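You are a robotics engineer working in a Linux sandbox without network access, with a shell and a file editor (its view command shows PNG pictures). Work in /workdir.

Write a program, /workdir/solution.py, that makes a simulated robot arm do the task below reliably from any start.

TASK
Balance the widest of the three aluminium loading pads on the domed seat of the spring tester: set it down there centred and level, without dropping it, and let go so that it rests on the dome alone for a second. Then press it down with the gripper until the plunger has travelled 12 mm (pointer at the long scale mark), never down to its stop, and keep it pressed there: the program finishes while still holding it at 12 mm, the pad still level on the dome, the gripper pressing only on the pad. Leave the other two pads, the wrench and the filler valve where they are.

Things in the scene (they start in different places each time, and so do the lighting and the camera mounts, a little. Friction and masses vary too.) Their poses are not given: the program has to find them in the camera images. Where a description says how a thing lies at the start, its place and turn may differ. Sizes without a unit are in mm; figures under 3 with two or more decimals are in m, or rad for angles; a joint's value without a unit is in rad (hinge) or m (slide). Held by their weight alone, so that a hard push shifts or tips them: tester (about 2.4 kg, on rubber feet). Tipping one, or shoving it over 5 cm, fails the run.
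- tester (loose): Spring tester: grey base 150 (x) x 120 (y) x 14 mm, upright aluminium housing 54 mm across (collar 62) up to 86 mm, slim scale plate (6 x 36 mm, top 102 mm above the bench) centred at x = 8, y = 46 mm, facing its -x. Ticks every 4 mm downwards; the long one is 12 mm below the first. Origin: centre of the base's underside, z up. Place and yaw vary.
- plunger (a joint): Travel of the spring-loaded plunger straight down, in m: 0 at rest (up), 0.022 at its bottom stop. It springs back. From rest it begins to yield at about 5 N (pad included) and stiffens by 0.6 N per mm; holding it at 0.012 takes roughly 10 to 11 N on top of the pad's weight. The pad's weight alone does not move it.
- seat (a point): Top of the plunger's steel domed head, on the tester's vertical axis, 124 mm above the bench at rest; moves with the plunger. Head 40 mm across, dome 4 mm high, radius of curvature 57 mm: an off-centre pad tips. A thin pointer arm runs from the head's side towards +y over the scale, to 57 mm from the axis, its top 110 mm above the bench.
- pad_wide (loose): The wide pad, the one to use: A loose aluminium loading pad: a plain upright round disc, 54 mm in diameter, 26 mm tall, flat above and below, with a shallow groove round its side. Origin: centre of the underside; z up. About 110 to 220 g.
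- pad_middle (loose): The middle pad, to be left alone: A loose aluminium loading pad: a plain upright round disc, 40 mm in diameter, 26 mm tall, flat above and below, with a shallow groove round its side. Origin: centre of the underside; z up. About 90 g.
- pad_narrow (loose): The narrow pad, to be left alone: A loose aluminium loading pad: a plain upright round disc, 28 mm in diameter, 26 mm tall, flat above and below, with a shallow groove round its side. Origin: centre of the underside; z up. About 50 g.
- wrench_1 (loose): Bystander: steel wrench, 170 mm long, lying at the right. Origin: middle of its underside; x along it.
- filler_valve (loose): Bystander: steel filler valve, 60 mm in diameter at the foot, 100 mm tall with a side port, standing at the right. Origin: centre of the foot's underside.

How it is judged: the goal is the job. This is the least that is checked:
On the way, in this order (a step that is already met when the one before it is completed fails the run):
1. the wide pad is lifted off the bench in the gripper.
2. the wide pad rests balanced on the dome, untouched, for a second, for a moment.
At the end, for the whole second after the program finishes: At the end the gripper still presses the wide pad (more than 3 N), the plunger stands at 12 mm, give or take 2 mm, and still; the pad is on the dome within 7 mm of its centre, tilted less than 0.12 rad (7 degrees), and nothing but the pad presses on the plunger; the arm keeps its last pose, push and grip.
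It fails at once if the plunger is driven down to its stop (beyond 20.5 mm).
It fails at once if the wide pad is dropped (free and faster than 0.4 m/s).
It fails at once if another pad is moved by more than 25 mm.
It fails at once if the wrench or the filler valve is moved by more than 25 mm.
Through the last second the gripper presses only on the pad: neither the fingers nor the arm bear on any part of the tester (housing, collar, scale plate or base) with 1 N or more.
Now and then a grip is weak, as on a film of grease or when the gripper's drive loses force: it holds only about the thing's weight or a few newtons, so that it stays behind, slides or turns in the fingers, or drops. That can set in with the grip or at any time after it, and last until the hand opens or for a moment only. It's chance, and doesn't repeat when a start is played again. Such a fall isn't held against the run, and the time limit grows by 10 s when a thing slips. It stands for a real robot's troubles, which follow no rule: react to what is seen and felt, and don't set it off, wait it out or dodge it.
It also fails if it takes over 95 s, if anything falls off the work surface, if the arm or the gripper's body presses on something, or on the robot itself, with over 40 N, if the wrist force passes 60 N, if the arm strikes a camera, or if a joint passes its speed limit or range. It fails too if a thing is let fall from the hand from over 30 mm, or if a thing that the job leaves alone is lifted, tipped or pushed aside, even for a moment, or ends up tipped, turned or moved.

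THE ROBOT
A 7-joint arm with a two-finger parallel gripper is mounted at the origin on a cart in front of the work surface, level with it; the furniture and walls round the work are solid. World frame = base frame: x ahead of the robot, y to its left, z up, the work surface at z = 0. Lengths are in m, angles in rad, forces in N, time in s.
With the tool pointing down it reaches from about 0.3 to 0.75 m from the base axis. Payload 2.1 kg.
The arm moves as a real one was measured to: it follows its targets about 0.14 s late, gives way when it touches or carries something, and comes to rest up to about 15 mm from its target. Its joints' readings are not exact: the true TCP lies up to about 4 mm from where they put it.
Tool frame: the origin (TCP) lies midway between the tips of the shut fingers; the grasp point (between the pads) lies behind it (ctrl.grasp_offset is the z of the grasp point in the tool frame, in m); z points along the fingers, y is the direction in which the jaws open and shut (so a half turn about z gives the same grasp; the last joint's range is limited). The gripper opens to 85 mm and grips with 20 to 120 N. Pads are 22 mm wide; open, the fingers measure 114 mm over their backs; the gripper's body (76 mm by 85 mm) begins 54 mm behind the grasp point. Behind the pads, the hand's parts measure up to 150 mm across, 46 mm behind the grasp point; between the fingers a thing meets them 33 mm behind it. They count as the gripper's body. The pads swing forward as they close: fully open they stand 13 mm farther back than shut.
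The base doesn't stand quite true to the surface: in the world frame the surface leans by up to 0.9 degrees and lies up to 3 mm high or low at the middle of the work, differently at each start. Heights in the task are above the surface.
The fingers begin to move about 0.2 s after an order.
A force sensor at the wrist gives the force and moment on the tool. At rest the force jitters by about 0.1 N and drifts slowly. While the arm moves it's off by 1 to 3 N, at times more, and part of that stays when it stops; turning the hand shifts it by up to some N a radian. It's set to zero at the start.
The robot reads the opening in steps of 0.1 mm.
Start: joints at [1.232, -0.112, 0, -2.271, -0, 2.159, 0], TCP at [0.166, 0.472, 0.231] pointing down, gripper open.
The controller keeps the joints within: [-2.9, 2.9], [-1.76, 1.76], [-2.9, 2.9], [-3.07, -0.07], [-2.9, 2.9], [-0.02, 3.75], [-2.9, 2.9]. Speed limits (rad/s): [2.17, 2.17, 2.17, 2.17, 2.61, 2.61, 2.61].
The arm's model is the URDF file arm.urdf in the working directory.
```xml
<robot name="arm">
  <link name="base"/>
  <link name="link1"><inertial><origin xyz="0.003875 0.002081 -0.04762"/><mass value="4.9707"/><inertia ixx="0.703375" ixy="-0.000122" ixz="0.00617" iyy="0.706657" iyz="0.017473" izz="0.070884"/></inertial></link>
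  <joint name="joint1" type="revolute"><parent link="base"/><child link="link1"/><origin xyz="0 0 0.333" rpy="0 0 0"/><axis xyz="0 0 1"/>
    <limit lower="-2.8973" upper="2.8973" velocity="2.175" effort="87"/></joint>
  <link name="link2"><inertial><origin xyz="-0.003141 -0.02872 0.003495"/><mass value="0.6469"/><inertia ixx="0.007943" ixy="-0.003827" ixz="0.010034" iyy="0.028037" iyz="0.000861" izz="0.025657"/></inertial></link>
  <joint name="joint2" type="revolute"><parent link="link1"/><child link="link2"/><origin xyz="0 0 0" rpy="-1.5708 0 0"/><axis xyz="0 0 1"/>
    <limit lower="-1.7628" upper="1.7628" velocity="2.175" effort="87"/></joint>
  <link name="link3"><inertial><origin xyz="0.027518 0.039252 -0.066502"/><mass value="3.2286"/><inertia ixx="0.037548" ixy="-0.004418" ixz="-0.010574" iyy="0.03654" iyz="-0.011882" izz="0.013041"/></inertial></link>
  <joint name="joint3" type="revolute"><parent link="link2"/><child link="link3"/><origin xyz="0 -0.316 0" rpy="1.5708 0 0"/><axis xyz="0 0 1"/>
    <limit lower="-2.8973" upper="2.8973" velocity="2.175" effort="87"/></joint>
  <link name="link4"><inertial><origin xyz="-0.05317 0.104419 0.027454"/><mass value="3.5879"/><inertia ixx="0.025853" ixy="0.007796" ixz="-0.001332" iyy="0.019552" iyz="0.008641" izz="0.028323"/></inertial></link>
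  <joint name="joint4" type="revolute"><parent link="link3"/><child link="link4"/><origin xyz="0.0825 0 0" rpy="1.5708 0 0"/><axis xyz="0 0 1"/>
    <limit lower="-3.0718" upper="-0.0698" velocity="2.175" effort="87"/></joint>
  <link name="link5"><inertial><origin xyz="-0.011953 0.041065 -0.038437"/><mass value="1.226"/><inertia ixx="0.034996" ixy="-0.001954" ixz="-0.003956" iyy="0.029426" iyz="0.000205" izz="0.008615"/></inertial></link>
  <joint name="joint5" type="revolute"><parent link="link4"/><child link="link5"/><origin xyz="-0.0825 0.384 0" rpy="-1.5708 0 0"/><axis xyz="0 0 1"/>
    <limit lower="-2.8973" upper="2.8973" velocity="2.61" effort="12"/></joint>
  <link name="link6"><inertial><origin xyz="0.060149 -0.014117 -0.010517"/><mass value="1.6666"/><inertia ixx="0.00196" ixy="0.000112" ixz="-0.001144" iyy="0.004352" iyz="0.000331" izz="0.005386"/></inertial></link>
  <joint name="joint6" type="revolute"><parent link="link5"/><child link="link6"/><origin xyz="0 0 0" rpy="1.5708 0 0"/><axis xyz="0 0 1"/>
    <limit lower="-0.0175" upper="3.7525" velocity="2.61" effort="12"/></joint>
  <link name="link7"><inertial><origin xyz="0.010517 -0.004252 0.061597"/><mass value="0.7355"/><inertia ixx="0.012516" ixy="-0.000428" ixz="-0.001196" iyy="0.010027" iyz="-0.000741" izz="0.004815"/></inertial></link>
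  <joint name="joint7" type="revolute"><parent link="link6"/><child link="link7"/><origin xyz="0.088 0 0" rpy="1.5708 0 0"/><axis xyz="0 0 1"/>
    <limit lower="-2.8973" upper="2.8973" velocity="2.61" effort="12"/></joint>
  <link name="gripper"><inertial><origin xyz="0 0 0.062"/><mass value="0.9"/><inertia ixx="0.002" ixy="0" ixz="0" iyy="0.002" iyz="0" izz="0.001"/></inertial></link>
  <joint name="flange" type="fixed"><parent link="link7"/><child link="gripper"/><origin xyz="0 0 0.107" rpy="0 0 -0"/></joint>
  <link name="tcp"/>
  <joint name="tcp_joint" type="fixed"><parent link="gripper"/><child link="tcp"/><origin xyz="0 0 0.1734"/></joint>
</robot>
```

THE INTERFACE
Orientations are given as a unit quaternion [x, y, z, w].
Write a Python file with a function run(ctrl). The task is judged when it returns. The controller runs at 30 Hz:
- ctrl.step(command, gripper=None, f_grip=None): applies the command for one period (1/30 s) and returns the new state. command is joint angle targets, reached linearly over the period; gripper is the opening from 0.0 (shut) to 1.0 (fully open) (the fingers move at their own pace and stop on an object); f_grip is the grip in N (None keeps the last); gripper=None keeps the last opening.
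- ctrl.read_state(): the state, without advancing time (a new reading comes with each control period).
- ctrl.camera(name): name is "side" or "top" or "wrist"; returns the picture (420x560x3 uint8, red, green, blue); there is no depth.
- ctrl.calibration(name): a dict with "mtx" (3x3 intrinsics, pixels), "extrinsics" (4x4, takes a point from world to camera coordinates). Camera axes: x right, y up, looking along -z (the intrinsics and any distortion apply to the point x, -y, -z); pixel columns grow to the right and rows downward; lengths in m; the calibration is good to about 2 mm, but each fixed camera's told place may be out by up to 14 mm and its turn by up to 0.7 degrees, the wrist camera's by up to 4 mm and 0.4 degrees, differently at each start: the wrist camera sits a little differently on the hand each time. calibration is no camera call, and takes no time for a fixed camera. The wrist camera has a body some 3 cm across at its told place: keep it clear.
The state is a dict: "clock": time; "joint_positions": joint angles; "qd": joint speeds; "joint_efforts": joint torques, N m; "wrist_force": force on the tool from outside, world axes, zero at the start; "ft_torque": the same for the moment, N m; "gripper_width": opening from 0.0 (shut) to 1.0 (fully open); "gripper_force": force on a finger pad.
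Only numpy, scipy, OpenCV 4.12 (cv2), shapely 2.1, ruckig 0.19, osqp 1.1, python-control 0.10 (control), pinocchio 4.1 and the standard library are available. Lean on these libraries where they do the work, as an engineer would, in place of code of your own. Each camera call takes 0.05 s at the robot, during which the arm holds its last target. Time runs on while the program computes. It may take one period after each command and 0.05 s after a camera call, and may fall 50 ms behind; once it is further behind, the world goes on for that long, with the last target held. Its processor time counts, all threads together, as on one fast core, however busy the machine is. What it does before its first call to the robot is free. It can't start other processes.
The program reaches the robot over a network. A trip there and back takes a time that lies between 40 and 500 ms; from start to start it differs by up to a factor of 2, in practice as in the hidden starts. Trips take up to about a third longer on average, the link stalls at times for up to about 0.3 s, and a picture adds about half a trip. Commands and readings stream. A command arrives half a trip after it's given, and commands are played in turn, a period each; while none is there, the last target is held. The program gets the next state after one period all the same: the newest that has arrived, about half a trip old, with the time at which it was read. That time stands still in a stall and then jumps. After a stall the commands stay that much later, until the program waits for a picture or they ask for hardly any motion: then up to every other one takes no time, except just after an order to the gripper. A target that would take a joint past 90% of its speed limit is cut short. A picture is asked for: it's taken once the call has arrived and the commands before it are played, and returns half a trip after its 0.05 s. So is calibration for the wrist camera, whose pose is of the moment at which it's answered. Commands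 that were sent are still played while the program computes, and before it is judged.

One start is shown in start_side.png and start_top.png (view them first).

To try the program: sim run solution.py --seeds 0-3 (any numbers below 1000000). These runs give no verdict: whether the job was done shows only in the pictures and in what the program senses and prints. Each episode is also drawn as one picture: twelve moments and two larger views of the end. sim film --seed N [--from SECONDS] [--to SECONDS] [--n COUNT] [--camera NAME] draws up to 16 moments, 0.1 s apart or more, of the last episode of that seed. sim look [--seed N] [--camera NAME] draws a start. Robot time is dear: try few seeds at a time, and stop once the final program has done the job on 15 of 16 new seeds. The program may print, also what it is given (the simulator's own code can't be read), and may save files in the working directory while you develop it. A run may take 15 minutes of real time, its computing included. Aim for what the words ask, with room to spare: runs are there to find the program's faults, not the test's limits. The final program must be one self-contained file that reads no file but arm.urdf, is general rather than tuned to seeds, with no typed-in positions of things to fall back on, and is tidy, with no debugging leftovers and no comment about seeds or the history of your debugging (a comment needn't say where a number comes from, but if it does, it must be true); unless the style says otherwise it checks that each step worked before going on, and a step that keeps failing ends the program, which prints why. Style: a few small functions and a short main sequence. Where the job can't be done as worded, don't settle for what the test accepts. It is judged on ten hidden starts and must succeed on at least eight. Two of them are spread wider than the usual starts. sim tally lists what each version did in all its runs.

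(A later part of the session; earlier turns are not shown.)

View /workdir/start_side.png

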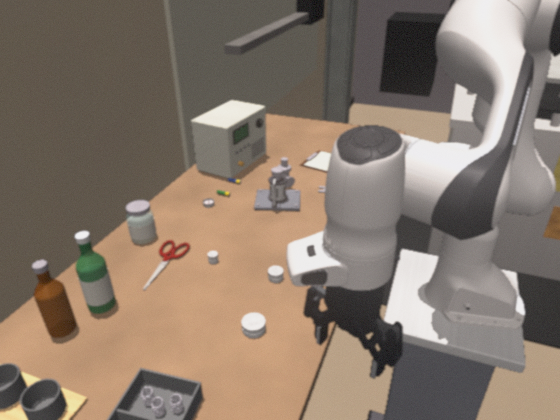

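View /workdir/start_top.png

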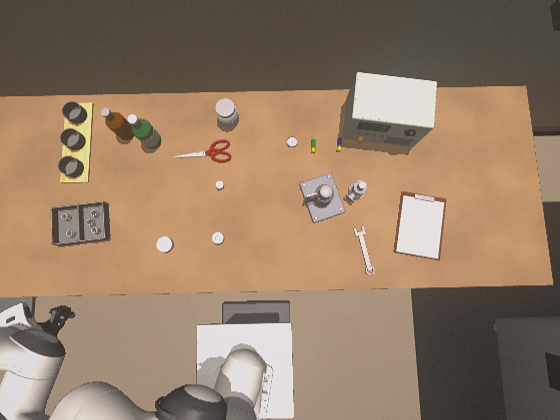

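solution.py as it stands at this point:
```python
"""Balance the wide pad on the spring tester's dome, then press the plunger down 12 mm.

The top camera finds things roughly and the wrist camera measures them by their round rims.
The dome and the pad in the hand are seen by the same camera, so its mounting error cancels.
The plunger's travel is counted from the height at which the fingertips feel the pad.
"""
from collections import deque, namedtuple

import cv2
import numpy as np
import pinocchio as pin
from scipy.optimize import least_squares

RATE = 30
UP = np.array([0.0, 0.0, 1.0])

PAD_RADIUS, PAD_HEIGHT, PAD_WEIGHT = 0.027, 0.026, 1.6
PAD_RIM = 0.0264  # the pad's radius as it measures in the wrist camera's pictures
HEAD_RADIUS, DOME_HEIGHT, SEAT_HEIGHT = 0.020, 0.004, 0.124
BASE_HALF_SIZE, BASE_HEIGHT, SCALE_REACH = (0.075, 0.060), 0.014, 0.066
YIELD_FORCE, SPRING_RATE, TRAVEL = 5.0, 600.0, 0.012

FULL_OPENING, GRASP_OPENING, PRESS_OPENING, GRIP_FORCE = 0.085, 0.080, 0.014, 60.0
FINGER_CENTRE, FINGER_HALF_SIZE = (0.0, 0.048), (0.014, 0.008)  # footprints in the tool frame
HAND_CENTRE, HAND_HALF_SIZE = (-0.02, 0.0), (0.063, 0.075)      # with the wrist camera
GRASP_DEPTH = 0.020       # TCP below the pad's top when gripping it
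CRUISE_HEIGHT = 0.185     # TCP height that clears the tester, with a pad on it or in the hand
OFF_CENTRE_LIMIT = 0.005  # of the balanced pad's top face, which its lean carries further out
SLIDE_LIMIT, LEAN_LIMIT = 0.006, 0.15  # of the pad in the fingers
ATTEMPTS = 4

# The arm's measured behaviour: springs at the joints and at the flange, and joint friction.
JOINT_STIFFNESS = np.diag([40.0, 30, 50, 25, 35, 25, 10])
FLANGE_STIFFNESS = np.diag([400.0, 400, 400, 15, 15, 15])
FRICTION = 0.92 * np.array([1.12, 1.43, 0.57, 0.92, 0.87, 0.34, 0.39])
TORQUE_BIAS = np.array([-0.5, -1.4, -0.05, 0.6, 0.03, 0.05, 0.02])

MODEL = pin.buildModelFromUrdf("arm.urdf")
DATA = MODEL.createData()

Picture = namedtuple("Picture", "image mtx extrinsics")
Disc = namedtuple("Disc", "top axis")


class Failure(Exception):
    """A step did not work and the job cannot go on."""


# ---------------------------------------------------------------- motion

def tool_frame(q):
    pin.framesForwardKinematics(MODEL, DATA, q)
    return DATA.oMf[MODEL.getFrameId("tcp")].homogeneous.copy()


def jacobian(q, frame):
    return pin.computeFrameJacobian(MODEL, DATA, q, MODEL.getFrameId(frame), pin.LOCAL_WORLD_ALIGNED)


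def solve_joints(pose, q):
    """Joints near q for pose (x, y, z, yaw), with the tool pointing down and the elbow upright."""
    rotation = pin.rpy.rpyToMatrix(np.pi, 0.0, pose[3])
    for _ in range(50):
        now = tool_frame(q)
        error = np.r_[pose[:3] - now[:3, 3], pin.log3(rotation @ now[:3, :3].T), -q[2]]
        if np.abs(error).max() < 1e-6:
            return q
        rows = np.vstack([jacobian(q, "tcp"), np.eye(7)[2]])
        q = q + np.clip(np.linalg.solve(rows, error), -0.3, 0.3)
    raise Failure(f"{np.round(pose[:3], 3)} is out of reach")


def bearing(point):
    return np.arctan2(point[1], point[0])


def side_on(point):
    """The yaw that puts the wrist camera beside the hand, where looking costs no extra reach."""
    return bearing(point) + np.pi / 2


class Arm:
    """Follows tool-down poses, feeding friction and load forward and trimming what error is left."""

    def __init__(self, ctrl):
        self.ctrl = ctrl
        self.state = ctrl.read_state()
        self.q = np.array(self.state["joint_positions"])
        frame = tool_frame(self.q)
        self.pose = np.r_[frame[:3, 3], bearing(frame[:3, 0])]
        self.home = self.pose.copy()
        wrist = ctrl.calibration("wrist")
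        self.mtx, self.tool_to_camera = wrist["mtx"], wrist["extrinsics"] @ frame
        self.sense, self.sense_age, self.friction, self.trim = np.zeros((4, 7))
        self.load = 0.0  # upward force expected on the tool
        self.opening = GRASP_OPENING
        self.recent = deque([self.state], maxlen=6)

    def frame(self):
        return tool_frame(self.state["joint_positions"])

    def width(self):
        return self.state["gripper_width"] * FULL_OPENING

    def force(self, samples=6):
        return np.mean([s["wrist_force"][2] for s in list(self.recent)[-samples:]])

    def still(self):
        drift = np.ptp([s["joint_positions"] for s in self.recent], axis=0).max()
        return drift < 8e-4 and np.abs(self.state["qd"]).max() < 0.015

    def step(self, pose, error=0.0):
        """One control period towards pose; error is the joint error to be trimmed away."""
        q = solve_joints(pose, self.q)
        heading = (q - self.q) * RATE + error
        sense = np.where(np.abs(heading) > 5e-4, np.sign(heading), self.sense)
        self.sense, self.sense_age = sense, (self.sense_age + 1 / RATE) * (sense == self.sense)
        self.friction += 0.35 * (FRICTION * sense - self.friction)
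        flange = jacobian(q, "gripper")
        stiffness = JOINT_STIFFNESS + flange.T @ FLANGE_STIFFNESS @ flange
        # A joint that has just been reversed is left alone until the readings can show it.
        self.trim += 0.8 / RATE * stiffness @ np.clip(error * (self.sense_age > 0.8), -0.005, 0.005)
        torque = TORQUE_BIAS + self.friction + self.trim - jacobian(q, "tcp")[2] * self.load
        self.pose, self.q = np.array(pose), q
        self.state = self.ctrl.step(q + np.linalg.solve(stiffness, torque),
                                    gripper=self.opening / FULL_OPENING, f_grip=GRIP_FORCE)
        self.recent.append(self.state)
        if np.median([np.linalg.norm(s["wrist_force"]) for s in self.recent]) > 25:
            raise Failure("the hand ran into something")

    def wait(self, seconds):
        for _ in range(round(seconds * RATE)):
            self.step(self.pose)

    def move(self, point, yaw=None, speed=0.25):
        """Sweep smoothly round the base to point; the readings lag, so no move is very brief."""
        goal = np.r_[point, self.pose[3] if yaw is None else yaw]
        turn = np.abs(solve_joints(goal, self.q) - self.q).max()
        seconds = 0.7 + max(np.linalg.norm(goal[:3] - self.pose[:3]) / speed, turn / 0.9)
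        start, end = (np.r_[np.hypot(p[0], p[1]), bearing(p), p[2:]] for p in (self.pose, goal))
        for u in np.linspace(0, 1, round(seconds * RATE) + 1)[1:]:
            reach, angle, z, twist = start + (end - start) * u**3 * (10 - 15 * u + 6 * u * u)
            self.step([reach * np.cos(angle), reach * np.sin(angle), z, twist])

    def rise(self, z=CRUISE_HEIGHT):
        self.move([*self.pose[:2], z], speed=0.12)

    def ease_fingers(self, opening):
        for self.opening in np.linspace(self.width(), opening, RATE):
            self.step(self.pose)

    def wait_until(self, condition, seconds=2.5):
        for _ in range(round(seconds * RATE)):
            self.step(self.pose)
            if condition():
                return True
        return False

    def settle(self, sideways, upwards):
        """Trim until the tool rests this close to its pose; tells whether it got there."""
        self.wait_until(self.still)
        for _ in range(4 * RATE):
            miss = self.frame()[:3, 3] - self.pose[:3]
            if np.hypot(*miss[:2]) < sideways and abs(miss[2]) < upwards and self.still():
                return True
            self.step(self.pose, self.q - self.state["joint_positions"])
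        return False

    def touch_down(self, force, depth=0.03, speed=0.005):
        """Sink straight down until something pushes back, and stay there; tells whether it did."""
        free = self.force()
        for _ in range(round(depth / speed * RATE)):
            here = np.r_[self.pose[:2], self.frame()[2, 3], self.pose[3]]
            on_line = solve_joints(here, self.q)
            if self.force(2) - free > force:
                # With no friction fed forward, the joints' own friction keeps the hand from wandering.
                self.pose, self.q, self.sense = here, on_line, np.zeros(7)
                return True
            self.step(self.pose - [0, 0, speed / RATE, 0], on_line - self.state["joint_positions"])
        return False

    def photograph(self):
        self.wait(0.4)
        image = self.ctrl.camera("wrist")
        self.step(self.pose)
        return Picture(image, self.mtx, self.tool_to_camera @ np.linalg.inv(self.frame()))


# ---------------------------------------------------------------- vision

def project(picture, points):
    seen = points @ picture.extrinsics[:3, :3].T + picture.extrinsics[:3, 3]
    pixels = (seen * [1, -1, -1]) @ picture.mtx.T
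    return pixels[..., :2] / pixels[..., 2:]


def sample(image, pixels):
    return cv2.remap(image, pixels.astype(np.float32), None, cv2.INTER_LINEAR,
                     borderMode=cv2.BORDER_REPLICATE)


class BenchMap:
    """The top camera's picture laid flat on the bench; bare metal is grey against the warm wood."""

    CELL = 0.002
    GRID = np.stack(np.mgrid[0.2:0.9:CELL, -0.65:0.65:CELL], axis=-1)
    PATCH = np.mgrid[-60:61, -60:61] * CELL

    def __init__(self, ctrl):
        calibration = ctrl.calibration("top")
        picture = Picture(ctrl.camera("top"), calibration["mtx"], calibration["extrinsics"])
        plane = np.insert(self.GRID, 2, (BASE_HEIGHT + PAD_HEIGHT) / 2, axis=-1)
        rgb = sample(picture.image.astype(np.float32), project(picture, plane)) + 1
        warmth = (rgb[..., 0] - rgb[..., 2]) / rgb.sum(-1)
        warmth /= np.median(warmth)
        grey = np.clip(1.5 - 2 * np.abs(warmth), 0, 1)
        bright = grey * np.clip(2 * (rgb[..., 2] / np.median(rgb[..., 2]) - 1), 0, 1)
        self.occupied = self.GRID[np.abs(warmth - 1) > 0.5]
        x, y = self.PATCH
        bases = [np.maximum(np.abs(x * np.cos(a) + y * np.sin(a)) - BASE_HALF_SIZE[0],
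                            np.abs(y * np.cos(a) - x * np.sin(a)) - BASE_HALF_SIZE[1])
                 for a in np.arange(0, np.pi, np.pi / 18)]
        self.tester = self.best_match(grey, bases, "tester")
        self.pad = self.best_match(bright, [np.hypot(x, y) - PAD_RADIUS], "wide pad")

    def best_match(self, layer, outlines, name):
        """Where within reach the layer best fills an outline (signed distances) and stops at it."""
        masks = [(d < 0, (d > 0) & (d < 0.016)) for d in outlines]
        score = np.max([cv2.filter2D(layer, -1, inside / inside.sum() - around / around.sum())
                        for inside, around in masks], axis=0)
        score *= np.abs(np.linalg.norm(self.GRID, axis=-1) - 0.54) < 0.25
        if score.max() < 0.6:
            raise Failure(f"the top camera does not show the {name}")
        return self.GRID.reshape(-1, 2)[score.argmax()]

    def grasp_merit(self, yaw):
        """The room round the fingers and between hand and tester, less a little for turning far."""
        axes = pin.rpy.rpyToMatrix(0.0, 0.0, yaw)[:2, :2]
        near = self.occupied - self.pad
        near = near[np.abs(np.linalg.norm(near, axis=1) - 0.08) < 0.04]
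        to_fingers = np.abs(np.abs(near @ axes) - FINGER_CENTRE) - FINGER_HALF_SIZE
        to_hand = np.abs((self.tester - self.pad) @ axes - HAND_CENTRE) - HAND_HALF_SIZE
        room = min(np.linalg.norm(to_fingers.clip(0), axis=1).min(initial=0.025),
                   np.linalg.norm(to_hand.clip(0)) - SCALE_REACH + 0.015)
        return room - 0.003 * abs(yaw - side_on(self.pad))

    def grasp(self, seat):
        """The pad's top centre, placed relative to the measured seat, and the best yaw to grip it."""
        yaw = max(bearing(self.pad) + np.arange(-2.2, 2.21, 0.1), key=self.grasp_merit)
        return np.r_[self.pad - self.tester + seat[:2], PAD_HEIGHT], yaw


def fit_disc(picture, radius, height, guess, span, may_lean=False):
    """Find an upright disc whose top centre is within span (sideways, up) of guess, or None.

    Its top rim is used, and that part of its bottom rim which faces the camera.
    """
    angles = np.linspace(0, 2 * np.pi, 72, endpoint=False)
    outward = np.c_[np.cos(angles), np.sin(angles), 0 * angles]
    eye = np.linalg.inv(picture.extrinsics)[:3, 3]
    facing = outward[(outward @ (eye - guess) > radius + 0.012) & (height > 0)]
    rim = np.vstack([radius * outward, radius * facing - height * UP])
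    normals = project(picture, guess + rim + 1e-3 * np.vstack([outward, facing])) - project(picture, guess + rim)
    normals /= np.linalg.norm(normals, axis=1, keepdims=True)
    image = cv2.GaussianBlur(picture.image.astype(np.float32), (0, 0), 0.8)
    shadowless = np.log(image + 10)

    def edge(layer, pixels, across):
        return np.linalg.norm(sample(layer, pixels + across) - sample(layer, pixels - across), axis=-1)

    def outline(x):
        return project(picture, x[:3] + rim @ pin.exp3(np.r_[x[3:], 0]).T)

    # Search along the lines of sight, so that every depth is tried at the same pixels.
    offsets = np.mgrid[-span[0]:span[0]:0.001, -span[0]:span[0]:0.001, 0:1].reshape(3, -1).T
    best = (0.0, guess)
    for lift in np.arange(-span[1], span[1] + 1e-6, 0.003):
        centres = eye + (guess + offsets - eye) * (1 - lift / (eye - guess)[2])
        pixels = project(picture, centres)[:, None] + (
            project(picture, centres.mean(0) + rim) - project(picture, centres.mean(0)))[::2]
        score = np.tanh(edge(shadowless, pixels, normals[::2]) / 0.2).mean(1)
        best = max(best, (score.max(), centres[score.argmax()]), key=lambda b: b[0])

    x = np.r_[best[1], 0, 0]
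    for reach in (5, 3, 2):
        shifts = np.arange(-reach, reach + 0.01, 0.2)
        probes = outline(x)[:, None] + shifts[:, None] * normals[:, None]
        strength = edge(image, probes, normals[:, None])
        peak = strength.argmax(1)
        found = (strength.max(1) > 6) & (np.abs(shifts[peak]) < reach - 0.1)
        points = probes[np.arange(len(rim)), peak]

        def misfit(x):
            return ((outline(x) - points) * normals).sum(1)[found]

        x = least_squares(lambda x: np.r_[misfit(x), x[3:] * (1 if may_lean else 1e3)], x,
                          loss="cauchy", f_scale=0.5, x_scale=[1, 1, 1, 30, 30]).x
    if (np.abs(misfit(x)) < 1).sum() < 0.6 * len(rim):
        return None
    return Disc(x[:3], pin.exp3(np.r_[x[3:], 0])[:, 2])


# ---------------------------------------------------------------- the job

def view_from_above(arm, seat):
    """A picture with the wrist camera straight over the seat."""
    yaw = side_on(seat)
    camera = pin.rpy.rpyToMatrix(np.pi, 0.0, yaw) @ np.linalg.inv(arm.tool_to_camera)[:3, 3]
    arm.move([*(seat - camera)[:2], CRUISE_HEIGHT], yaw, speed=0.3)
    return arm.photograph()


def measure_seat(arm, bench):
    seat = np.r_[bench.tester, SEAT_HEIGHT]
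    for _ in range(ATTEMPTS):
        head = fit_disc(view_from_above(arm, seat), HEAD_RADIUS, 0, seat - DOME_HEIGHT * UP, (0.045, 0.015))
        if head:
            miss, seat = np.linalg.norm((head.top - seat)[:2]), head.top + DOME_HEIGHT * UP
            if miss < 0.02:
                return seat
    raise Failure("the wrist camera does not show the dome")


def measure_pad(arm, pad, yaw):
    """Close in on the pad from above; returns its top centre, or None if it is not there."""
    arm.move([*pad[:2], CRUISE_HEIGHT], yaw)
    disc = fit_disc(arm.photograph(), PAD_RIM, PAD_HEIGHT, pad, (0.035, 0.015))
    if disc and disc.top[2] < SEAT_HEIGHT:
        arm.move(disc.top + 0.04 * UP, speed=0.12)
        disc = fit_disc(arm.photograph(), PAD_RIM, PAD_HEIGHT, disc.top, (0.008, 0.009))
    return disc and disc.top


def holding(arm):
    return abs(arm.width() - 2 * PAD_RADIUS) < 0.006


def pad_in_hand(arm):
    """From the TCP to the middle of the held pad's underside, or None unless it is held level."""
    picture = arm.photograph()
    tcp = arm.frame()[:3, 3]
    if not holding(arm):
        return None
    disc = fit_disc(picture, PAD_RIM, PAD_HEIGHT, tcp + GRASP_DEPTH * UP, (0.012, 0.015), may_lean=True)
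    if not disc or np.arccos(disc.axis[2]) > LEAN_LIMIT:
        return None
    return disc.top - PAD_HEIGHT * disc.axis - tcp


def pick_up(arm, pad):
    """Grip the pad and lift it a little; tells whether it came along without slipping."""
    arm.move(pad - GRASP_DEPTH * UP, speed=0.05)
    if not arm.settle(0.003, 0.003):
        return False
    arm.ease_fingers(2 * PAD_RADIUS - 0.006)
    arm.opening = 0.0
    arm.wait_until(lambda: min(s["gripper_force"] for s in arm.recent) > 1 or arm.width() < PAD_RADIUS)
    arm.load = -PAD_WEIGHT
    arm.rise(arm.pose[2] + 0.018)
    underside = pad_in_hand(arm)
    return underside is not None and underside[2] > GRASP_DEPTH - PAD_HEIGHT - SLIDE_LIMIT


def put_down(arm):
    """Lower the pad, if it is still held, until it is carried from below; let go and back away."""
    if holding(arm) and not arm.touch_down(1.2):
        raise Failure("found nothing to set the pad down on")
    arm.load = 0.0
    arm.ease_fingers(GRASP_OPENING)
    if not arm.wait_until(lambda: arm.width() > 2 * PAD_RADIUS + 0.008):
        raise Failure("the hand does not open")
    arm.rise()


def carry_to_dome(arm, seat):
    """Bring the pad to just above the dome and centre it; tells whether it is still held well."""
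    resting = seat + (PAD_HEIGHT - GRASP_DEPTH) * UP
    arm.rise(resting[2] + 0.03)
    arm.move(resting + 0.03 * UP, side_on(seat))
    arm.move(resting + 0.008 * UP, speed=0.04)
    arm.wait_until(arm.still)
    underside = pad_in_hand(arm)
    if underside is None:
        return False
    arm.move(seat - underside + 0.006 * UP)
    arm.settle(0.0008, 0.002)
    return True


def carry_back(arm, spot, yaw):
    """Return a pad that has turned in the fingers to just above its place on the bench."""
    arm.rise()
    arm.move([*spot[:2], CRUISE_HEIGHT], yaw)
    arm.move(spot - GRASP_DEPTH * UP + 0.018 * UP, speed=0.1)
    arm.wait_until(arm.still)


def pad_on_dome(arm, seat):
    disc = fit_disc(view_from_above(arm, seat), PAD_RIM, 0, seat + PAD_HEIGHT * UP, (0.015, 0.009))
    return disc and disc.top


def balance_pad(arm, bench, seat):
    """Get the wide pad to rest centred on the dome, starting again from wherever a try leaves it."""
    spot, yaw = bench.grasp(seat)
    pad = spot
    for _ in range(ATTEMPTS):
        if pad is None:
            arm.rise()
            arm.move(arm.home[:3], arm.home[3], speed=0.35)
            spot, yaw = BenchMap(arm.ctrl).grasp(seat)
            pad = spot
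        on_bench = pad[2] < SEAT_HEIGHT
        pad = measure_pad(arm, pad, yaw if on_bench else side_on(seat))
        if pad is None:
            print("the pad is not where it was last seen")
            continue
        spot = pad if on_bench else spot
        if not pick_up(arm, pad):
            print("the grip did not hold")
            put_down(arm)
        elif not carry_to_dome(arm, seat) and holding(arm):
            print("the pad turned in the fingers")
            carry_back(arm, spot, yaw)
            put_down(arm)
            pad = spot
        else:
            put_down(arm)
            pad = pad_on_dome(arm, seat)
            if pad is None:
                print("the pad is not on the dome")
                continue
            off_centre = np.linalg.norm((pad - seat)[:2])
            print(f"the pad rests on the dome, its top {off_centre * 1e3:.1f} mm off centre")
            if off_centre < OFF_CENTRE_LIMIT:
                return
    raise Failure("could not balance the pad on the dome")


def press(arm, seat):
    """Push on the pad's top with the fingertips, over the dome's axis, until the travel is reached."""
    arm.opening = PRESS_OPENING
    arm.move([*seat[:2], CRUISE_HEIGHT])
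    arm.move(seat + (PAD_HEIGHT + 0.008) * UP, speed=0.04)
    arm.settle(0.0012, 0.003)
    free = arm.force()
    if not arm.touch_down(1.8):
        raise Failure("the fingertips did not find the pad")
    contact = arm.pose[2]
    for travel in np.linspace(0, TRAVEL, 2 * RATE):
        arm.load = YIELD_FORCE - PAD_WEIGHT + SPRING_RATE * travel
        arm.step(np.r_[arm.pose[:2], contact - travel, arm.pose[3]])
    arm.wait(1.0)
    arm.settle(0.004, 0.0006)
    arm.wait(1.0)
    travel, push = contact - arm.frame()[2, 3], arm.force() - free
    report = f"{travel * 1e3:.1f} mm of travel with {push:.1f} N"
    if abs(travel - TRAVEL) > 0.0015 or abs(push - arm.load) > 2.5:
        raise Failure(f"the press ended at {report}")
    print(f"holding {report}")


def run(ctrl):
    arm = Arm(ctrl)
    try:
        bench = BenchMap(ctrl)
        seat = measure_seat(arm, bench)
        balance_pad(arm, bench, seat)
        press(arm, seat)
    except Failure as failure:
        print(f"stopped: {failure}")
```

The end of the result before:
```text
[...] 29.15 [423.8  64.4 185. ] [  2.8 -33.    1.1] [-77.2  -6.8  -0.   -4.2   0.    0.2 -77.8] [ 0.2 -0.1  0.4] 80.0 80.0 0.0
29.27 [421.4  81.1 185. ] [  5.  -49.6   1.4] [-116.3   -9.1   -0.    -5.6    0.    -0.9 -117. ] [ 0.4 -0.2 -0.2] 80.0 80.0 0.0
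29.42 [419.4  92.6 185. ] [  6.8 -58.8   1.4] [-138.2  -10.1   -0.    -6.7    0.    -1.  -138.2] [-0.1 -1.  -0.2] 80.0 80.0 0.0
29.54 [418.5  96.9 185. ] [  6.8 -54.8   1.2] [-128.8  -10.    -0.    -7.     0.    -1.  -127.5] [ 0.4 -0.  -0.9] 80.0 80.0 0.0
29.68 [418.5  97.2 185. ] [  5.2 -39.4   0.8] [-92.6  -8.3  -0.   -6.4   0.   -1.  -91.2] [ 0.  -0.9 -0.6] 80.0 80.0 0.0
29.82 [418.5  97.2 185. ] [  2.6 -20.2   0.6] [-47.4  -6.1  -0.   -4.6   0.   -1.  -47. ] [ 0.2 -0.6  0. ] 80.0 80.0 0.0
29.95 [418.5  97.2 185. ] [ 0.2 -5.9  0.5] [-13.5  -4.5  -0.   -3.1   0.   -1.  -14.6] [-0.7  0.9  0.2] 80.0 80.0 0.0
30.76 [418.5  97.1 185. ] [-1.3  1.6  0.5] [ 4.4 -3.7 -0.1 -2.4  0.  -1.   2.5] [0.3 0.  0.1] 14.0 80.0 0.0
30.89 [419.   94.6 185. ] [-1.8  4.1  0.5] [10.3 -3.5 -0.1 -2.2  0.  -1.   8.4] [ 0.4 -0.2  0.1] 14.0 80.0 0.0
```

```bash
cd /workdir; sed -i 's/OFF_CENTRE_LIMIT = 0.005 /OFF_CENTRE_LIMIT = 0.0045 /; s/depth=0.03, speed=0.005/depth=0.03, speed=0.004/' solution.py; cat solution.py; awk 'length>110' solution.py | wc -l
```

```text
"""Balance the wide pad on the spring tester's dome, then press the plunger down 12 mm.

The top camera finds things roughly and the wrist camera measures them by their round rims.
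The dome and the pad in the hand are seen by the same camera, so its mounting error cancels.
The plunger's travel is counted from the height at which the fingertips feel the pad.
"""
from collections import deque, namedtuple

import cv2
import numpy as np
import pinocchio as pin
from scipy.optimize import least_squares

RATE = 30
UP = np.array([0.0, 0.0, 1.0])

PAD_RADIUS, PAD_HEIGHT, PAD_WEIGHT = 0.027, 0.026, 1.6
PAD_RIM = 0.0264  # the pad's radius as it measures in the wrist camera's pictures
HEAD_RADIUS, DOME_HEIGHT, SEAT_HEIGHT = 0.020, 0.004, 0.124
BASE_HALF_SIZE, BASE_HEIGHT, SCALE_REACH = (0.075, 0.060), 0.014, 0.066
YIELD_FORCE, SPRING_RATE, TRAVEL = 5.0, 600.0, 0.012

FULL_OPENING, GRASP_OPENING, PRESS_OPENING, GRIP_FORCE = 0.085, 0.080, 0.014, 60.0
FINGER_CENTRE, FINGER_HALF_SIZE = (0.0, 0.048), (0.014, 0.008)  # footprints in the tool frame
HAND_CENTRE, HAND_HALF_SIZE = (-0.02, 0.0), (0.063, 0.075)      # with the wrist camera
GRASP_DEPTH = 0.020       # TCP below the pad's top when gripping it
CRUISE_HEIGHT = 0.185     # TCP height that clears the tester, with a pad on it or in the hand
OFF_CENTRE_LIMIT = 0.0045  # of the balanced pad's top face, which its lean carries further out
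SLIDE_LIMIT, LEAN_LIMIT = 0.006, 0.15  # of the pad in the fingers
ATTEMPTS = 4

# The arm's measured behaviour: springs at the joints and at the flange, and joint friction.
JOINT_STIFFNESS = np.diag([40.0, 30, 50, 25, 35, 25, 10])
FLANGE_STIFFNESS = np.diag([400.0, 400, 400, 15, 15, 15])
FRICTION = 0.92 * np.array([1.12, 1.43, 0.57, 0.92, 0.87, 0.34, 0.39])
TORQUE_BIAS = np.array([-0.5, -1.4, -0.05, 0.6, 0.03, 0.05, 0.02])

MODEL = pin.buildModelFromUrdf("arm.urdf")
DATA = MODEL.createData()

Picture = namedtuple("Picture", "image mtx extrinsics")
Disc = namedtuple("Disc", "top axis")


class Failure(Exception):
    """A step did not work and the job cannot go on."""


# ---------------------------------------------------------------- motion

def tool_frame(q):
    pin.framesForwardKinematics(MODEL, DATA, q)
    return DATA.oMf[MODEL.getFrameId("tcp")].homogeneous.copy()


def jacobian(q, frame):
    return pin.computeFrameJacobian(MODEL, DATA, q, MODEL.getFrameId(frame), pin.LOCAL_WORLD_ALIGNED)


def solve_joints(pose, q):
    """Joints near q for pose (x, y, z, yaw), with the tool pointing down and the elbow upright."""
    rotation = pin.rpy.rpyToMatrix(np.pi, 0.0, pose[3])
    for _ in range(50):
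        now = tool_frame(q)
        error = np.r_[pose[:3] - now[:3, 3], pin.log3(rotation @ now[:3, :3].T), -q[2]]
        if np.abs(error).max() < 1e-6:
            return q
        rows = np.vstack([jacobian(q, "tcp"), np.eye(7)[2]])
        q = q + np.clip(np.linalg.solve(rows, error), -0.3, 0.3)
    raise Failure(f"{np.round(pose[:3], 3)} is out of reach")


def bearing(point):
    return np.arctan2(point[1], point[0])


def side_on(point):
    """The yaw that puts the wrist camera beside the hand, where looking costs no extra reach."""
    return bearing(point) + np.pi / 2


class Arm:
    """Follows tool-down poses, feeding friction and load forward and trimming what error is left."""

    def __init__(self, ctrl):
        self.ctrl = ctrl
        self.state = ctrl.read_state()
        self.q = np.array(self.state["joint_positions"])
        frame = tool_frame(self.q)
        self.pose = np.r_[frame[:3, 3], bearing(frame[:3, 0])]
        self.home = self.pose.copy()
        wrist = ctrl.calibration("wrist")
        self.mtx, self.tool_to_camera = wrist["mtx"], wrist["extrinsics"] @ frame
        self.sense, self.sense_age, self.friction, self.trim = np.zeros((4, 7))
        self.load = 0.0  # upward force expected on the tool
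        self.opening = GRASP_OPENING
        self.recent = deque([self.state], maxlen=6)

    def frame(self):
        return tool_frame(self.state["joint_positions"])

    def width(self):
        return self.state["gripper_width"] * FULL_OPENING

    def force(self, samples=6):
        return np.mean([s["wrist_force"][2] for s in list(self.recent)[-samples:]])

    def still(self):
        drift = np.ptp([s["joint_positions"] for s in self.recent], axis=0).max()
        return drift < 8e-4 and np.abs(self.state["qd"]).max() < 0.015

    def step(self, pose, error=0.0):
        """One control period towards pose; error is the joint error to be trimmed away."""
        q = solve_joints(pose, self.q)
        heading = (q - self.q) * RATE + error
        sense = np.where(np.abs(heading) > 5e-4, np.sign(heading), self.sense)
        self.sense, self.sense_age = sense, (self.sense_age + 1 / RATE) * (sense == self.sense)
        self.friction += 0.35 * (FRICTION * sense - self.friction)
        flange = jacobian(q, "gripper")
        stiffness = JOINT_STIFFNESS + flange.T @ FLANGE_STIFFNESS @ flange
        # A joint that has just been reversed is left alone until the readings can show it.
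        self.trim += 0.8 / RATE * stiffness @ np.clip(error * (self.sense_age > 0.8), -0.005, 0.005)
        torque = TORQUE_BIAS + self.friction + self.trim - jacobian(q, "tcp")[2] * self.load
        self.pose, self.q = np.array(pose), q
        self.state = self.ctrl.step(q + np.linalg.solve(stiffness, torque),
                                    gripper=self.opening / FULL_OPENING, f_grip=GRIP_FORCE)
        self.recent.append(self.state)
        if np.median([np.linalg.norm(s["wrist_force"]) for s in self.recent]) > 25:
            raise Failure("the hand ran into something")

    def wait(self, seconds):
        for _ in range(round(seconds * RATE)):
            self.step(self.pose)

    def move(self, point, yaw=None, speed=0.25):
        """Sweep smoothly round the base to point; the readings lag, so no move is very brief."""
        goal = np.r_[point, self.pose[3] if yaw is None else yaw]
        turn = np.abs(solve_joints(goal, self.q) - self.q).max()
        seconds = 0.7 + max(np.linalg.norm(goal[:3] - self.pose[:3]) / speed, turn / 0.9)
        start, end = (np.r_[np.hypot(p[0], p[1]), bearing(p), p[2:]] for p in (self.pose, goal))
        for u in np.linspace(0, 1, round(seconds * RATE) + 1)[1:]:
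            reach, angle, z, twist = start + (end - start) * u**3 * (10 - 15 * u + 6 * u * u)
            self.step([reach * np.cos(angle), reach * np.sin(angle), z, twist])

    def rise(self, z=CRUISE_HEIGHT):
        self.move([*self.pose[:2], z], speed=0.12)

    def ease_fingers(self, opening):
        for self.opening in np.linspace(self.width(), opening, RATE):
            self.step(self.pose)

    def wait_until(self, condition, seconds=2.5):
        for _ in range(round(seconds * RATE)):
            self.step(self.pose)
            if condition():
                return True
        return False

    def settle(self, sideways, upwards):
        """Trim until the tool rests this close to its pose; tells whether it got there."""
        self.wait_until(self.still)
        for _ in range(4 * RATE):
            miss = self.frame()[:3, 3] - self.pose[:3]
            if np.hypot(*miss[:2]) < sideways and abs(miss[2]) < upwards and self.still():
                return True
            self.step(self.pose, self.q - self.state["joint_positions"])
        return False

    def touch_down(self, force, depth=0.03, speed=0.004):
        """Sink straight down until something pushes back, and stay there; tells whether it did."""
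        free = self.force()
        for _ in range(round(depth / speed * RATE)):
            here = np.r_[self.pose[:2], self.frame()[2, 3], self.pose[3]]
            on_line = solve_joints(here, self.q)
            if self.force(2) - free > force:
                # With no friction fed forward, the joints' own friction keeps the hand from wandering.
                self.pose, self.q, self.sense = here, on_line, np.zeros(7)
                return True
            self.step(self.pose - [0, 0, speed / RATE, 0], on_line - self.state["joint_positions"])
        return False

    def photograph(self):
        self.wait(0.4)
        image = self.ctrl.camera("wrist")
        self.step(self.pose)
        return Picture(image, self.mtx, self.tool_to_camera @ np.linalg.inv(self.frame()))


# ---------------------------------------------------------------- vision

def project(picture, points):
    seen = points @ picture.extrinsics[:3, :3].T + picture.extrinsics[:3, 3]
    pixels = (seen * [1, -1, -1]) @ picture.mtx.T
    return pixels[..., :2] / pixels[..., 2:]


def sample(image, pixels):
    return cv2.remap(image, pixels.astype(np.float32), None, cv2.INTER_LINEAR,
                     borderMode=cv2.BORDER_REPLICATE)


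class BenchMap:
    """The top camera's picture laid flat on the bench; bare metal is grey against the warm wood."""

    CELL = 0.002
    GRID = np.stack(np.mgrid[0.2:0.9:CELL, -0.65:0.65:CELL], axis=-1)
    PATCH = np.mgrid[-60:61, -60:61] * CELL

    def __init__(self, ctrl):
        calibration = ctrl.calibration("top")
        picture = Picture(ctrl.camera("top"), calibration["mtx"], calibration["extrinsics"])
        plane = np.insert(self.GRID, 2, (BASE_HEIGHT + PAD_HEIGHT) / 2, axis=-1)
        rgb = sample(picture.image.astype(np.float32), project(picture, plane)) + 1
        warmth = (rgb[..., 0] - rgb[..., 2]) / rgb.sum(-1)
        warmth /= np.median(warmth)
        grey = np.clip(1.5 - 2 * np.abs(warmth), 0, 1)
        bright = grey * np.clip(2 * (rgb[..., 2] / np.median(rgb[..., 2]) - 1), 0, 1)
        self.occupied = self.GRID[np.abs(warmth - 1) > 0.5]
        x, y = self.PATCH
        bases = [np.maximum(np.abs(x * np.cos(a) + y * np.sin(a)) - BASE_HALF_SIZE[0],
                            np.abs(y * np.cos(a) - x * np.sin(a)) - BASE_HALF_SIZE[1])
                 for a in np.arange(0, np.pi, np.pi / 18)]
        self.tester = self.best_match(grey, bases, "tester")
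        self.pad = self.best_match(bright, [np.hypot(x, y) - PAD_RADIUS], "wide pad")

    def best_match(self, layer, outlines, name):
        """Where within reach the layer best fills an outline (signed distances) and stops at it."""
        masks = [(d < 0, (d > 0) & (d < 0.016)) for d in outlines]
        score = np.max([cv2.filter2D(layer, -1, inside / inside.sum() - around / around.sum())
                        for inside, around in masks], axis=0)
        score *= np.abs(np.linalg.norm(self.GRID, axis=-1) - 0.54) < 0.25
        if score.max() < 0.6:
            raise Failure(f"the top camera does not show the {name}")
        return self.GRID.reshape(-1, 2)[score.argmax()]

    def grasp_merit(self, yaw):
        """The room round the fingers and between hand and tester, less a little for turning far."""
        axes = pin.rpy.rpyToMatrix(0.0, 0.0, yaw)[:2, :2]
        near = self.occupied - self.pad
        near = near[np.abs(np.linalg.norm(near, axis=1) - 0.08) < 0.04]
        to_fingers = np.abs(np.abs(near @ axes) - FINGER_CENTRE) - FINGER_HALF_SIZE
        to_hand = np.abs((self.tester - self.pad) @ axes - HAND_CENTRE) - HAND_HALF_SIZE
        room = min(np.linalg.norm(to_fingers.clip(0), axis=1).min(initial=0.025),
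                   np.linalg.norm(to_hand.clip(0)) - SCALE_REACH + 0.015)
        return room - 0.003 * abs(yaw - side_on(self.pad))

    def grasp(self, seat):
        """The pad's top centre, placed relative to the measured seat, and the best yaw to grip it."""
        yaw = max(bearing(self.pad) + np.arange(-2.2, 2.21, 0.1), key=self.grasp_merit)
        return np.r_[self.pad - self.tester + seat[:2], PAD_HEIGHT], yaw


def fit_disc(picture, radius, height, guess, span, may_lean=False):
    """Find an upright disc whose top centre is within span (sideways, up) of guess, or None.

    Its top rim is used, and that part of its bottom rim which faces the camera.
    """
    angles = np.linspace(0, 2 * np.pi, 72, endpoint=False)
    outward = np.c_[np.cos(angles), np.sin(angles), 0 * angles]
    eye = np.linalg.inv(picture.extrinsics)[:3, 3]
    facing = outward[(outward @ (eye - guess) > radius + 0.012) & (height > 0)]
    rim = np.vstack([radius * outward, radius * facing - height * UP])
    normals = project(picture, guess + rim + 1e-3 * np.vstack([outward, facing])) - project(picture, guess + rim)
    normals /= np.linalg.norm(normals, axis=1, keepdims=True)
    image = cv2.GaussianBlur(picture.image.astype(np.float32), (0, 0), 0.8)
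    shadowless = np.log(image + 10)

    def edge(layer, pixels, across):
        return np.linalg.norm(sample(layer, pixels + across) - sample(layer, pixels - across), axis=-1)

    def outline(x):
        return project(picture, x[:3] + rim @ pin.exp3(np.r_[x[3:], 0]).T)

    # Search along the lines of sight, so that every depth is tried at the same pixels.
    offsets = np.mgrid[-span[0]:span[0]:0.001, -span[0]:span[0]:0.001, 0:1].reshape(3, -1).T
    best = (0.0, guess)
    for lift in np.arange(-span[1], span[1] + 1e-6, 0.003):
        centres = eye + (guess + offsets - eye) * (1 - lift / (eye - guess)[2])
        pixels = project(picture, centres)[:, None] + (
            project(picture, centres.mean(0) + rim) - project(picture, centres.mean(0)))[::2]
        score = np.tanh(edge(shadowless, pixels, normals[::2]) / 0.2).mean(1)
        best = max(best, (score.max(), centres[score.argmax()]), key=lambda b: b[0])

    x = np.r_[best[1], 0, 0]
    for reach in (5, 3, 2):
        shifts = np.arange(-reach, reach + 0.01, 0.2)
        probes = outline(x)[:, None] + shifts[:, None] * normals[:, None]
        strength = edge(image, probes, normals[:, None])
        peak = strength.argmax(1)
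        found = (strength.max(1) > 6) & (np.abs(shifts[peak]) < reach - 0.1)
        points = probes[np.arange(len(rim)), peak]

        def misfit(x):
            return ((outline(x) - points) * normals).sum(1)[found]

        x = least_squares(lambda x: np.r_[misfit(x), x[3:] * (1 if may_lean else 1e3)], x,
                          loss="cauchy", f_scale=0.5, x_scale=[1, 1, 1, 30, 30]).x
    if (np.abs(misfit(x)) < 1).sum() < 0.6 * len(rim):
        return None
    return Disc(x[:3], pin.exp3(np.r_[x[3:], 0])[:, 2])


# ---------------------------------------------------------------- the job

def view_from_above(arm, seat):
    """A picture with the wrist camera straight over the seat."""
    yaw = side_on(seat)
    camera = pin.rpy.rpyToMatrix(np.pi, 0.0, yaw) @ np.linalg.inv(arm.tool_to_camera)[:3, 3]
    arm.move([*(seat - camera)[:2], CRUISE_HEIGHT], yaw, speed=0.3)
    return arm.photograph()


def measure_seat(arm, bench):
    seat = np.r_[bench.tester, SEAT_HEIGHT]
    for _ in range(ATTEMPTS):
        head = fit_disc(view_from_above(arm, seat), HEAD_RADIUS, 0, seat - DOME_HEIGHT * UP, (0.045, 0.015))
        if head:
            miss, seat = np.linalg.norm((head.top - seat)[:2]), head.top + DOME_HEIGHT * UP
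            if miss < 0.02:
                return seat
    raise Failure("the wrist camera does not show the dome")


def measure_pad(arm, pad, yaw):
    """Close in on the pad from above; returns its top centre, or None if it is not there."""
    arm.move([*pad[:2], CRUISE_HEIGHT], yaw)
    disc = fit_disc(arm.photograph(), PAD_RIM, PAD_HEIGHT, pad, (0.035, 0.015))
    if disc and disc.top[2] < SEAT_HEIGHT:
        arm.move(disc.top + 0.04 * UP, speed=0.12)
        disc = fit_disc(arm.photograph(), PAD_RIM, PAD_HEIGHT, disc.top, (0.008, 0.009))
    return disc and disc.top


def holding(arm):
    return abs(arm.width() - 2 * PAD_RADIUS) < 0.006


def pad_in_hand(arm):
    """From the TCP to the middle of the held pad's underside, or None unless it is held level."""
    picture = arm.photograph()
    tcp = arm.frame()[:3, 3]
    if not holding(arm):
        return None
    disc = fit_disc(picture, PAD_RIM, PAD_HEIGHT, tcp + GRASP_DEPTH * UP, (0.012, 0.015), may_lean=True)
    if not disc or np.arccos(disc.axis[2]) > LEAN_LIMIT:
        return None
    return disc.top - PAD_HEIGHT * disc.axis - tcp


def pick_up(arm, pad):
    """Grip the pad and lift it a little; tells whether it came along without slipping."""
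    arm.move(pad - GRASP_DEPTH * UP, speed=0.05)
    if not arm.settle(0.003, 0.003):
        return False
    arm.ease_fingers(2 * PAD_RADIUS - 0.006)
    arm.opening = 0.0
    arm.wait_until(lambda: min(s["gripper_force"] for s in arm.recent) > 1 or arm.width() < PAD_RADIUS)
    arm.load = -PAD_WEIGHT
    arm.rise(arm.pose[2] + 0.018)
    underside = pad_in_hand(arm)
    return underside is not None and underside[2] > GRASP_DEPTH - PAD_HEIGHT - SLIDE_LIMIT


def put_down(arm):
    """Lower the pad, if it is still held, until it is carried from below; let go and back away."""
    if holding(arm) and not arm.touch_down(1.2):
        raise Failure("found nothing to set the pad down on")
    arm.load = 0.0
    arm.ease_fingers(GRASP_OPENING)
    if not arm.wait_until(lambda: arm.width() > 2 * PAD_RADIUS + 0.008):
        raise Failure("the hand does not open")
    arm.rise()


def carry_to_dome(arm, seat):
    """Bring the pad to just above the dome and centre it; tells whether it is still held well."""
    resting = seat + (PAD_HEIGHT - GRASP_DEPTH) * UP
    arm.rise(resting[2] + 0.03)
    arm.move(resting + 0.03 * UP, side_on(seat))
    arm.move(resting + 0.008 * UP, speed=0.04)
    arm.wait_until(arm.still)
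    underside = pad_in_hand(arm)
    if underside is None:
        return False
    arm.move(seat - underside + 0.006 * UP)
    arm.settle(0.0008, 0.002)
    return True


def carry_back(arm, spot, yaw):
    """Return a pad that has turned in the fingers to just above its place on the bench."""
    arm.rise()
    arm.move([*spot[:2], CRUISE_HEIGHT], yaw)
    arm.move(spot - GRASP_DEPTH * UP + 0.018 * UP, speed=0.1)
    arm.wait_until(arm.still)


def pad_on_dome(arm, seat):
    disc = fit_disc(view_from_above(arm, seat), PAD_RIM, 0, seat + PAD_HEIGHT * UP, (0.015, 0.009))
    return disc and disc.top


def balance_pad(arm, bench, seat):
    """Get the wide pad to rest centred on the dome, starting again from wherever a try leaves it."""
    spot, yaw = bench.grasp(seat)
    pad = spot
    for _ in range(ATTEMPTS):
        if pad is None:
            arm.rise()
            arm.move(arm.home[:3], arm.home[3], speed=0.35)
            spot, yaw = BenchMap(arm.ctrl).grasp(seat)
            pad = spot
        on_bench = pad[2] < SEAT_HEIGHT
        pad = measure_pad(arm, pad, yaw if on_bench else side_on(seat))
        if pad is None:
            print("the pad is not where it was last seen")
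            continue
        spot = pad if on_bench else spot
        if not pick_up(arm, pad):
            print("the grip did not hold")
            put_down(arm)
        elif not carry_to_dome(arm, seat) and holding(arm):
            print("the pad turned in the fingers")
            carry_back(arm, spot, yaw)
            put_down(arm)
            pad = spot
        else:
            put_down(arm)
            pad = pad_on_dome(arm, seat)
            if pad is None:
                print("the pad is not on the dome")
                continue
            off_centre = np.linalg.norm((pad - seat)[:2])
            print(f"the pad rests on the dome, its top {off_centre * 1e3:.1f} mm off centre")
            if off_centre < OFF_CENTRE_LIMIT:
                return
    raise Failure("could not balance the pad on the dome")


def press(arm, seat):
    """Push on the pad's top with the fingertips, over the dome's axis, until the travel is reached."""
    arm.opening = PRESS_OPENING
    arm.move([*seat[:2], CRUISE_HEIGHT])
    arm.move(seat + (PAD_HEIGHT + 0.008) * UP, speed=0.04)
    arm.settle(0.0012, 0.003)
    free = arm.force()
    if not arm.touch_down(1.8):
        raise Failure("the fingertips did not find the pad")
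    contact = arm.pose[2]
    for travel in np.linspace(0, TRAVEL, 2 * RATE):
        arm.load = YIELD_FORCE - PAD_WEIGHT + SPRING_RATE * travel
        arm.step(np.r_[arm.pose[:2], contact - travel, arm.pose[3]])
    arm.wait(1.0)
    arm.settle(0.004, 0.0006)
    arm.wait(1.0)
    travel, push = contact - arm.frame()[2, 3], arm.force() - free
    report = f"{travel * 1e3:.1f} mm of travel with {push:.1f} N"
    if abs(travel - TRAVEL) > 0.0015 or abs(push - arm.load) > 2.5:
        raise Failure(f"the press ended at {report}")
    print(f"holding {report}")


def run(ctrl):
    arm = Arm(ctrl)
    try:
        bench = BenchMap(ctrl)
        seat = measure_seat(arm, bench)
        balance_pad(arm, bench, seat)
        press(arm, seat)
    except Failure as failure:
        print(f"stopped: {failure}")
1
```

```bash
cd /workdir; python3 - <<'E'
s=open('solution.py').read()
def R(a,b):
    global s
    assert s.count(a)==1,a
    s=s.replace(a,b)
a=s.index('def fit_disc');b=s.index('# ---------------------------------------------------------------- the job')
s=s[:a]+'''def eye_of(picture):
    return np.linalg.inv(picture.extrinsics)[:3, 3]


def edge_strength(image, pixels, normals):
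    return np.linalg.norm(sample(image, pixels + normals) - sample(image, pixels - normals), axis=-1)


def visible_rim(picture, radius, height, top):
    """Points on a disc's top rim and on the near arc of its bottom rim, and their image normals."""
    angles = np.linspace(0, 2 * np.pi, 72, endpoint=False)
    outward = np.c_[np.cos(angles), np.sin(angles), 0 * angles]
    facing = outward[(outward @ (eye_of(picture) - top) > radius + 0.012) & (height > 0)]
    rim = np.vstack([radius * outward, radius * facing - height * UP])
    normals = project(picture, top + rim + 1e-3 * np.vstack([outward, facing])) - project(picture, top + rim)
    return rim, normals / np.linalg.norm(normals, axis=1, keepdims=True)


def search_rim(picture, rim, normals, guess, span):
    """The place within span (sideways, up) of guess where most of the rim lies on edges."""
    shadowless = np.log(picture.image + 10)
    eye = eye_of(picture)
    offsets = np.mgrid[-span[0]:span[0]:0.001, -span[0]:span[0]:0.001, 0:1].reshape(3, -1).T
    found = []
    for lift in np.arange(-span[1], span[1] + 1e-6, 0.003):
        centres = eye + (guess + offsets - eye) * (1 - lift / (eye - guess)[2])
        shape = project(picture, centres.mean(0) + rim) - project(picture, centres.mean(0))
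        strength = edge_strength(shadowless, project(picture, centres)[:, None] + shape, normals)
        score = np.tanh(strength / 0.2).mean(1)
        found.append((score.max(), centres[score.argmax()]))
    return max(found, key=lambda f: f[0])[1]


def fit_disc(picture, radius, height, guess, span, may_lean=False):
    """Fit a disc whose top centre is near guess to the picture's edges; None if too few agree."""
    picture = picture._replace(image=cv2.GaussianBlur(picture.image.astype(np.float32), (0, 0), 0.8))
    rim, normals = visible_rim(picture, radius, height, guess)

    def outline(x):
        return project(picture, x[:3] + rim @ pin.exp3(np.r_[x[3:], 0]).T)

    def misfit(x):
        return ((outline(x) - edges) * normals).sum(1)[clear]

    x = np.r_[search_rim(picture, rim[::2], normals[::2], guess, span), 0, 0]
    for reach in (5, 3, 2):
        shifts = np.arange(-reach, reach + 0.01, 0.2)
        probes = outline(x)[:, None] + shifts[:, None] * normals[:, None]
        strength = edge_strength(picture.image, probes, normals[:, None])
        peak = strength.argmax(1)
        edges = probes[np.arange(len(rim)), peak]
        clear = (strength.max(1) > 6) & (np.abs(shifts[peak]) < reach - 0.1)
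        x = least_squares(lambda x: np.r_[misfit(x), x[3:] * (1 if may_lean else 1e3)], x,
                          loss="cauchy", f_scale=0.5, x_scale=[1, 1, 1, 30, 30]).x
    if (np.abs(misfit(x)) < 1).sum() < 0.6 * len(rim):
        return None
    return Disc(x[:3], pin.exp3(np.r_[x[3:], 0])[:, 2])


'''+s[b:]
R('''def put_down(arm):
    """Lower the pad, if it is still held, until it is carried from below; let go and back away."""
    if holding(arm) and not arm.touch_down(1.2):
        raise Failure("found nothing to set the pad down on")
''','''def put_down(arm, clearance):
    """Lower the pad, if it is still held, until it is carried from below; let go and back away."""
    if holding(arm) and not arm.touch_down(1.2, clearance + 0.01):
        print("no contact felt: the pad must have slid up between the fingers")
''')
R('def touch_down(self, force, depth=0.03,','def touch_down(self, force, depth,')
R('touch_down(1.8)','touch_down(1.8, 0.02)')
R('''did not hold")
            put_down(arm)''','''did not hold")
            put_down(arm, TRIAL_LIFT)''')
R('''yaw)
            put_down(arm)''','''yaw)
            put_down(arm, TRIAL_LIFT)''')
R('''            put_down(arm)''','''            put_down(arm, DOME_CLEARANCE)''')
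R('arm.pose[2] + 0.018','arm.pose[2] + TRIAL_LIFT')
R('spot - GRASP_DEPTH * UP + 0.018 * UP','spot + (TRIAL_LIFT - GRASP_DEPTH) * UP')
R('underside + 0.006 * UP','underside + DOME_CLEARANCE * UP')
a=s.index('GRASP_DEPTH = ');b=s.index('SLIDE_LIMIT, LEAN')
s=s[:a]+'''GRASP_DEPTH = 0.020        # TCP below the pad's top when gripping it
TRIAL_LIFT = 0.018         # height at which a new grip is checked
DOME_CLEARANCE = 0.006     # gap under the pad while it is centred over the dome
CRUISE_HEIGHT = 0.185      # TCP height that clears the tester, with a pad on it or in the hand
OFF_CENTRE_LIMIT = 0.0045  # of the balanced pad's top face, which its lean carries further out
'''+s[b:]
R('''        for self.opening in np.linspace(self.width(), opening, RATE):
''','''        for width in np.linspace(self.width(), opening, RATE):
            self.opening = width
''')
R('''        self.sense, self.sense_age, self.friction, self.trim = np.zeros((4, 7))
''','''        self.sense, self.sense_age = np.zeros((2, 7))  # the way each joint is driven, and for how long
        self.friction, self.trim = np.zeros((2, 7))    # torques fed forward
''')
open('solution.py','w').write(s)
E
sed 's/^    if (np.abs(misfit(x)) < 1).sum() < 0.6/    Q.append((np.abs(misfit(x)) < 1).sum()\/len(rim))\n&/; s/^RATE = 30/RATE = 30;Q=[]/' solution.py > solq.py
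cat > a9.py <<'E'
import pickle,glob,collections
from solq import *
K=collections.defaultdict(list);rng=np.random.default_rng(0);worst=0
for f in sorted(glob.glob('d/run_*')):
  for pic,a,r,s in pickle.load(open(f,'rb'))['fits']:
    hand=a[1]>0 and a[3][0]==.012
    d=fit_disc(Picture(*pic),PAD_RIM if a[0]>.025 else a[0],a[1],a[2],a[3],hand)
    k='none' if r is None else 'head' if a[0]==.02 else 'hand' if hand else 'dome' if a[1]==0 else 'bench%d'%(a[3][0]>.02)
    K[k].append(Q[-1])
    if r and a[0]!=.027: worst=max(worst,np.abs(d.top-r[0]).max())
for k,v in K.items():print(k,len(v),np.round(sorted(v)[:6],2))
print(worst)
E
python3 a9.py
```

```text
head 18 [1. 1. 1. 1. 1. 1.]
bench1 20 [0.65 0.69 0.74 0.76 0.76 0.76]
bench0 18 [0.81 0.82 0.83 0.84 0.86 0.86]
hand 29 [0.8  0.82 0.82 0.83 0.84 0.84]
dome 19 [0.76 0.94 0.96 0.96 0.96 0.97]
none 1 [0.28]
0
```

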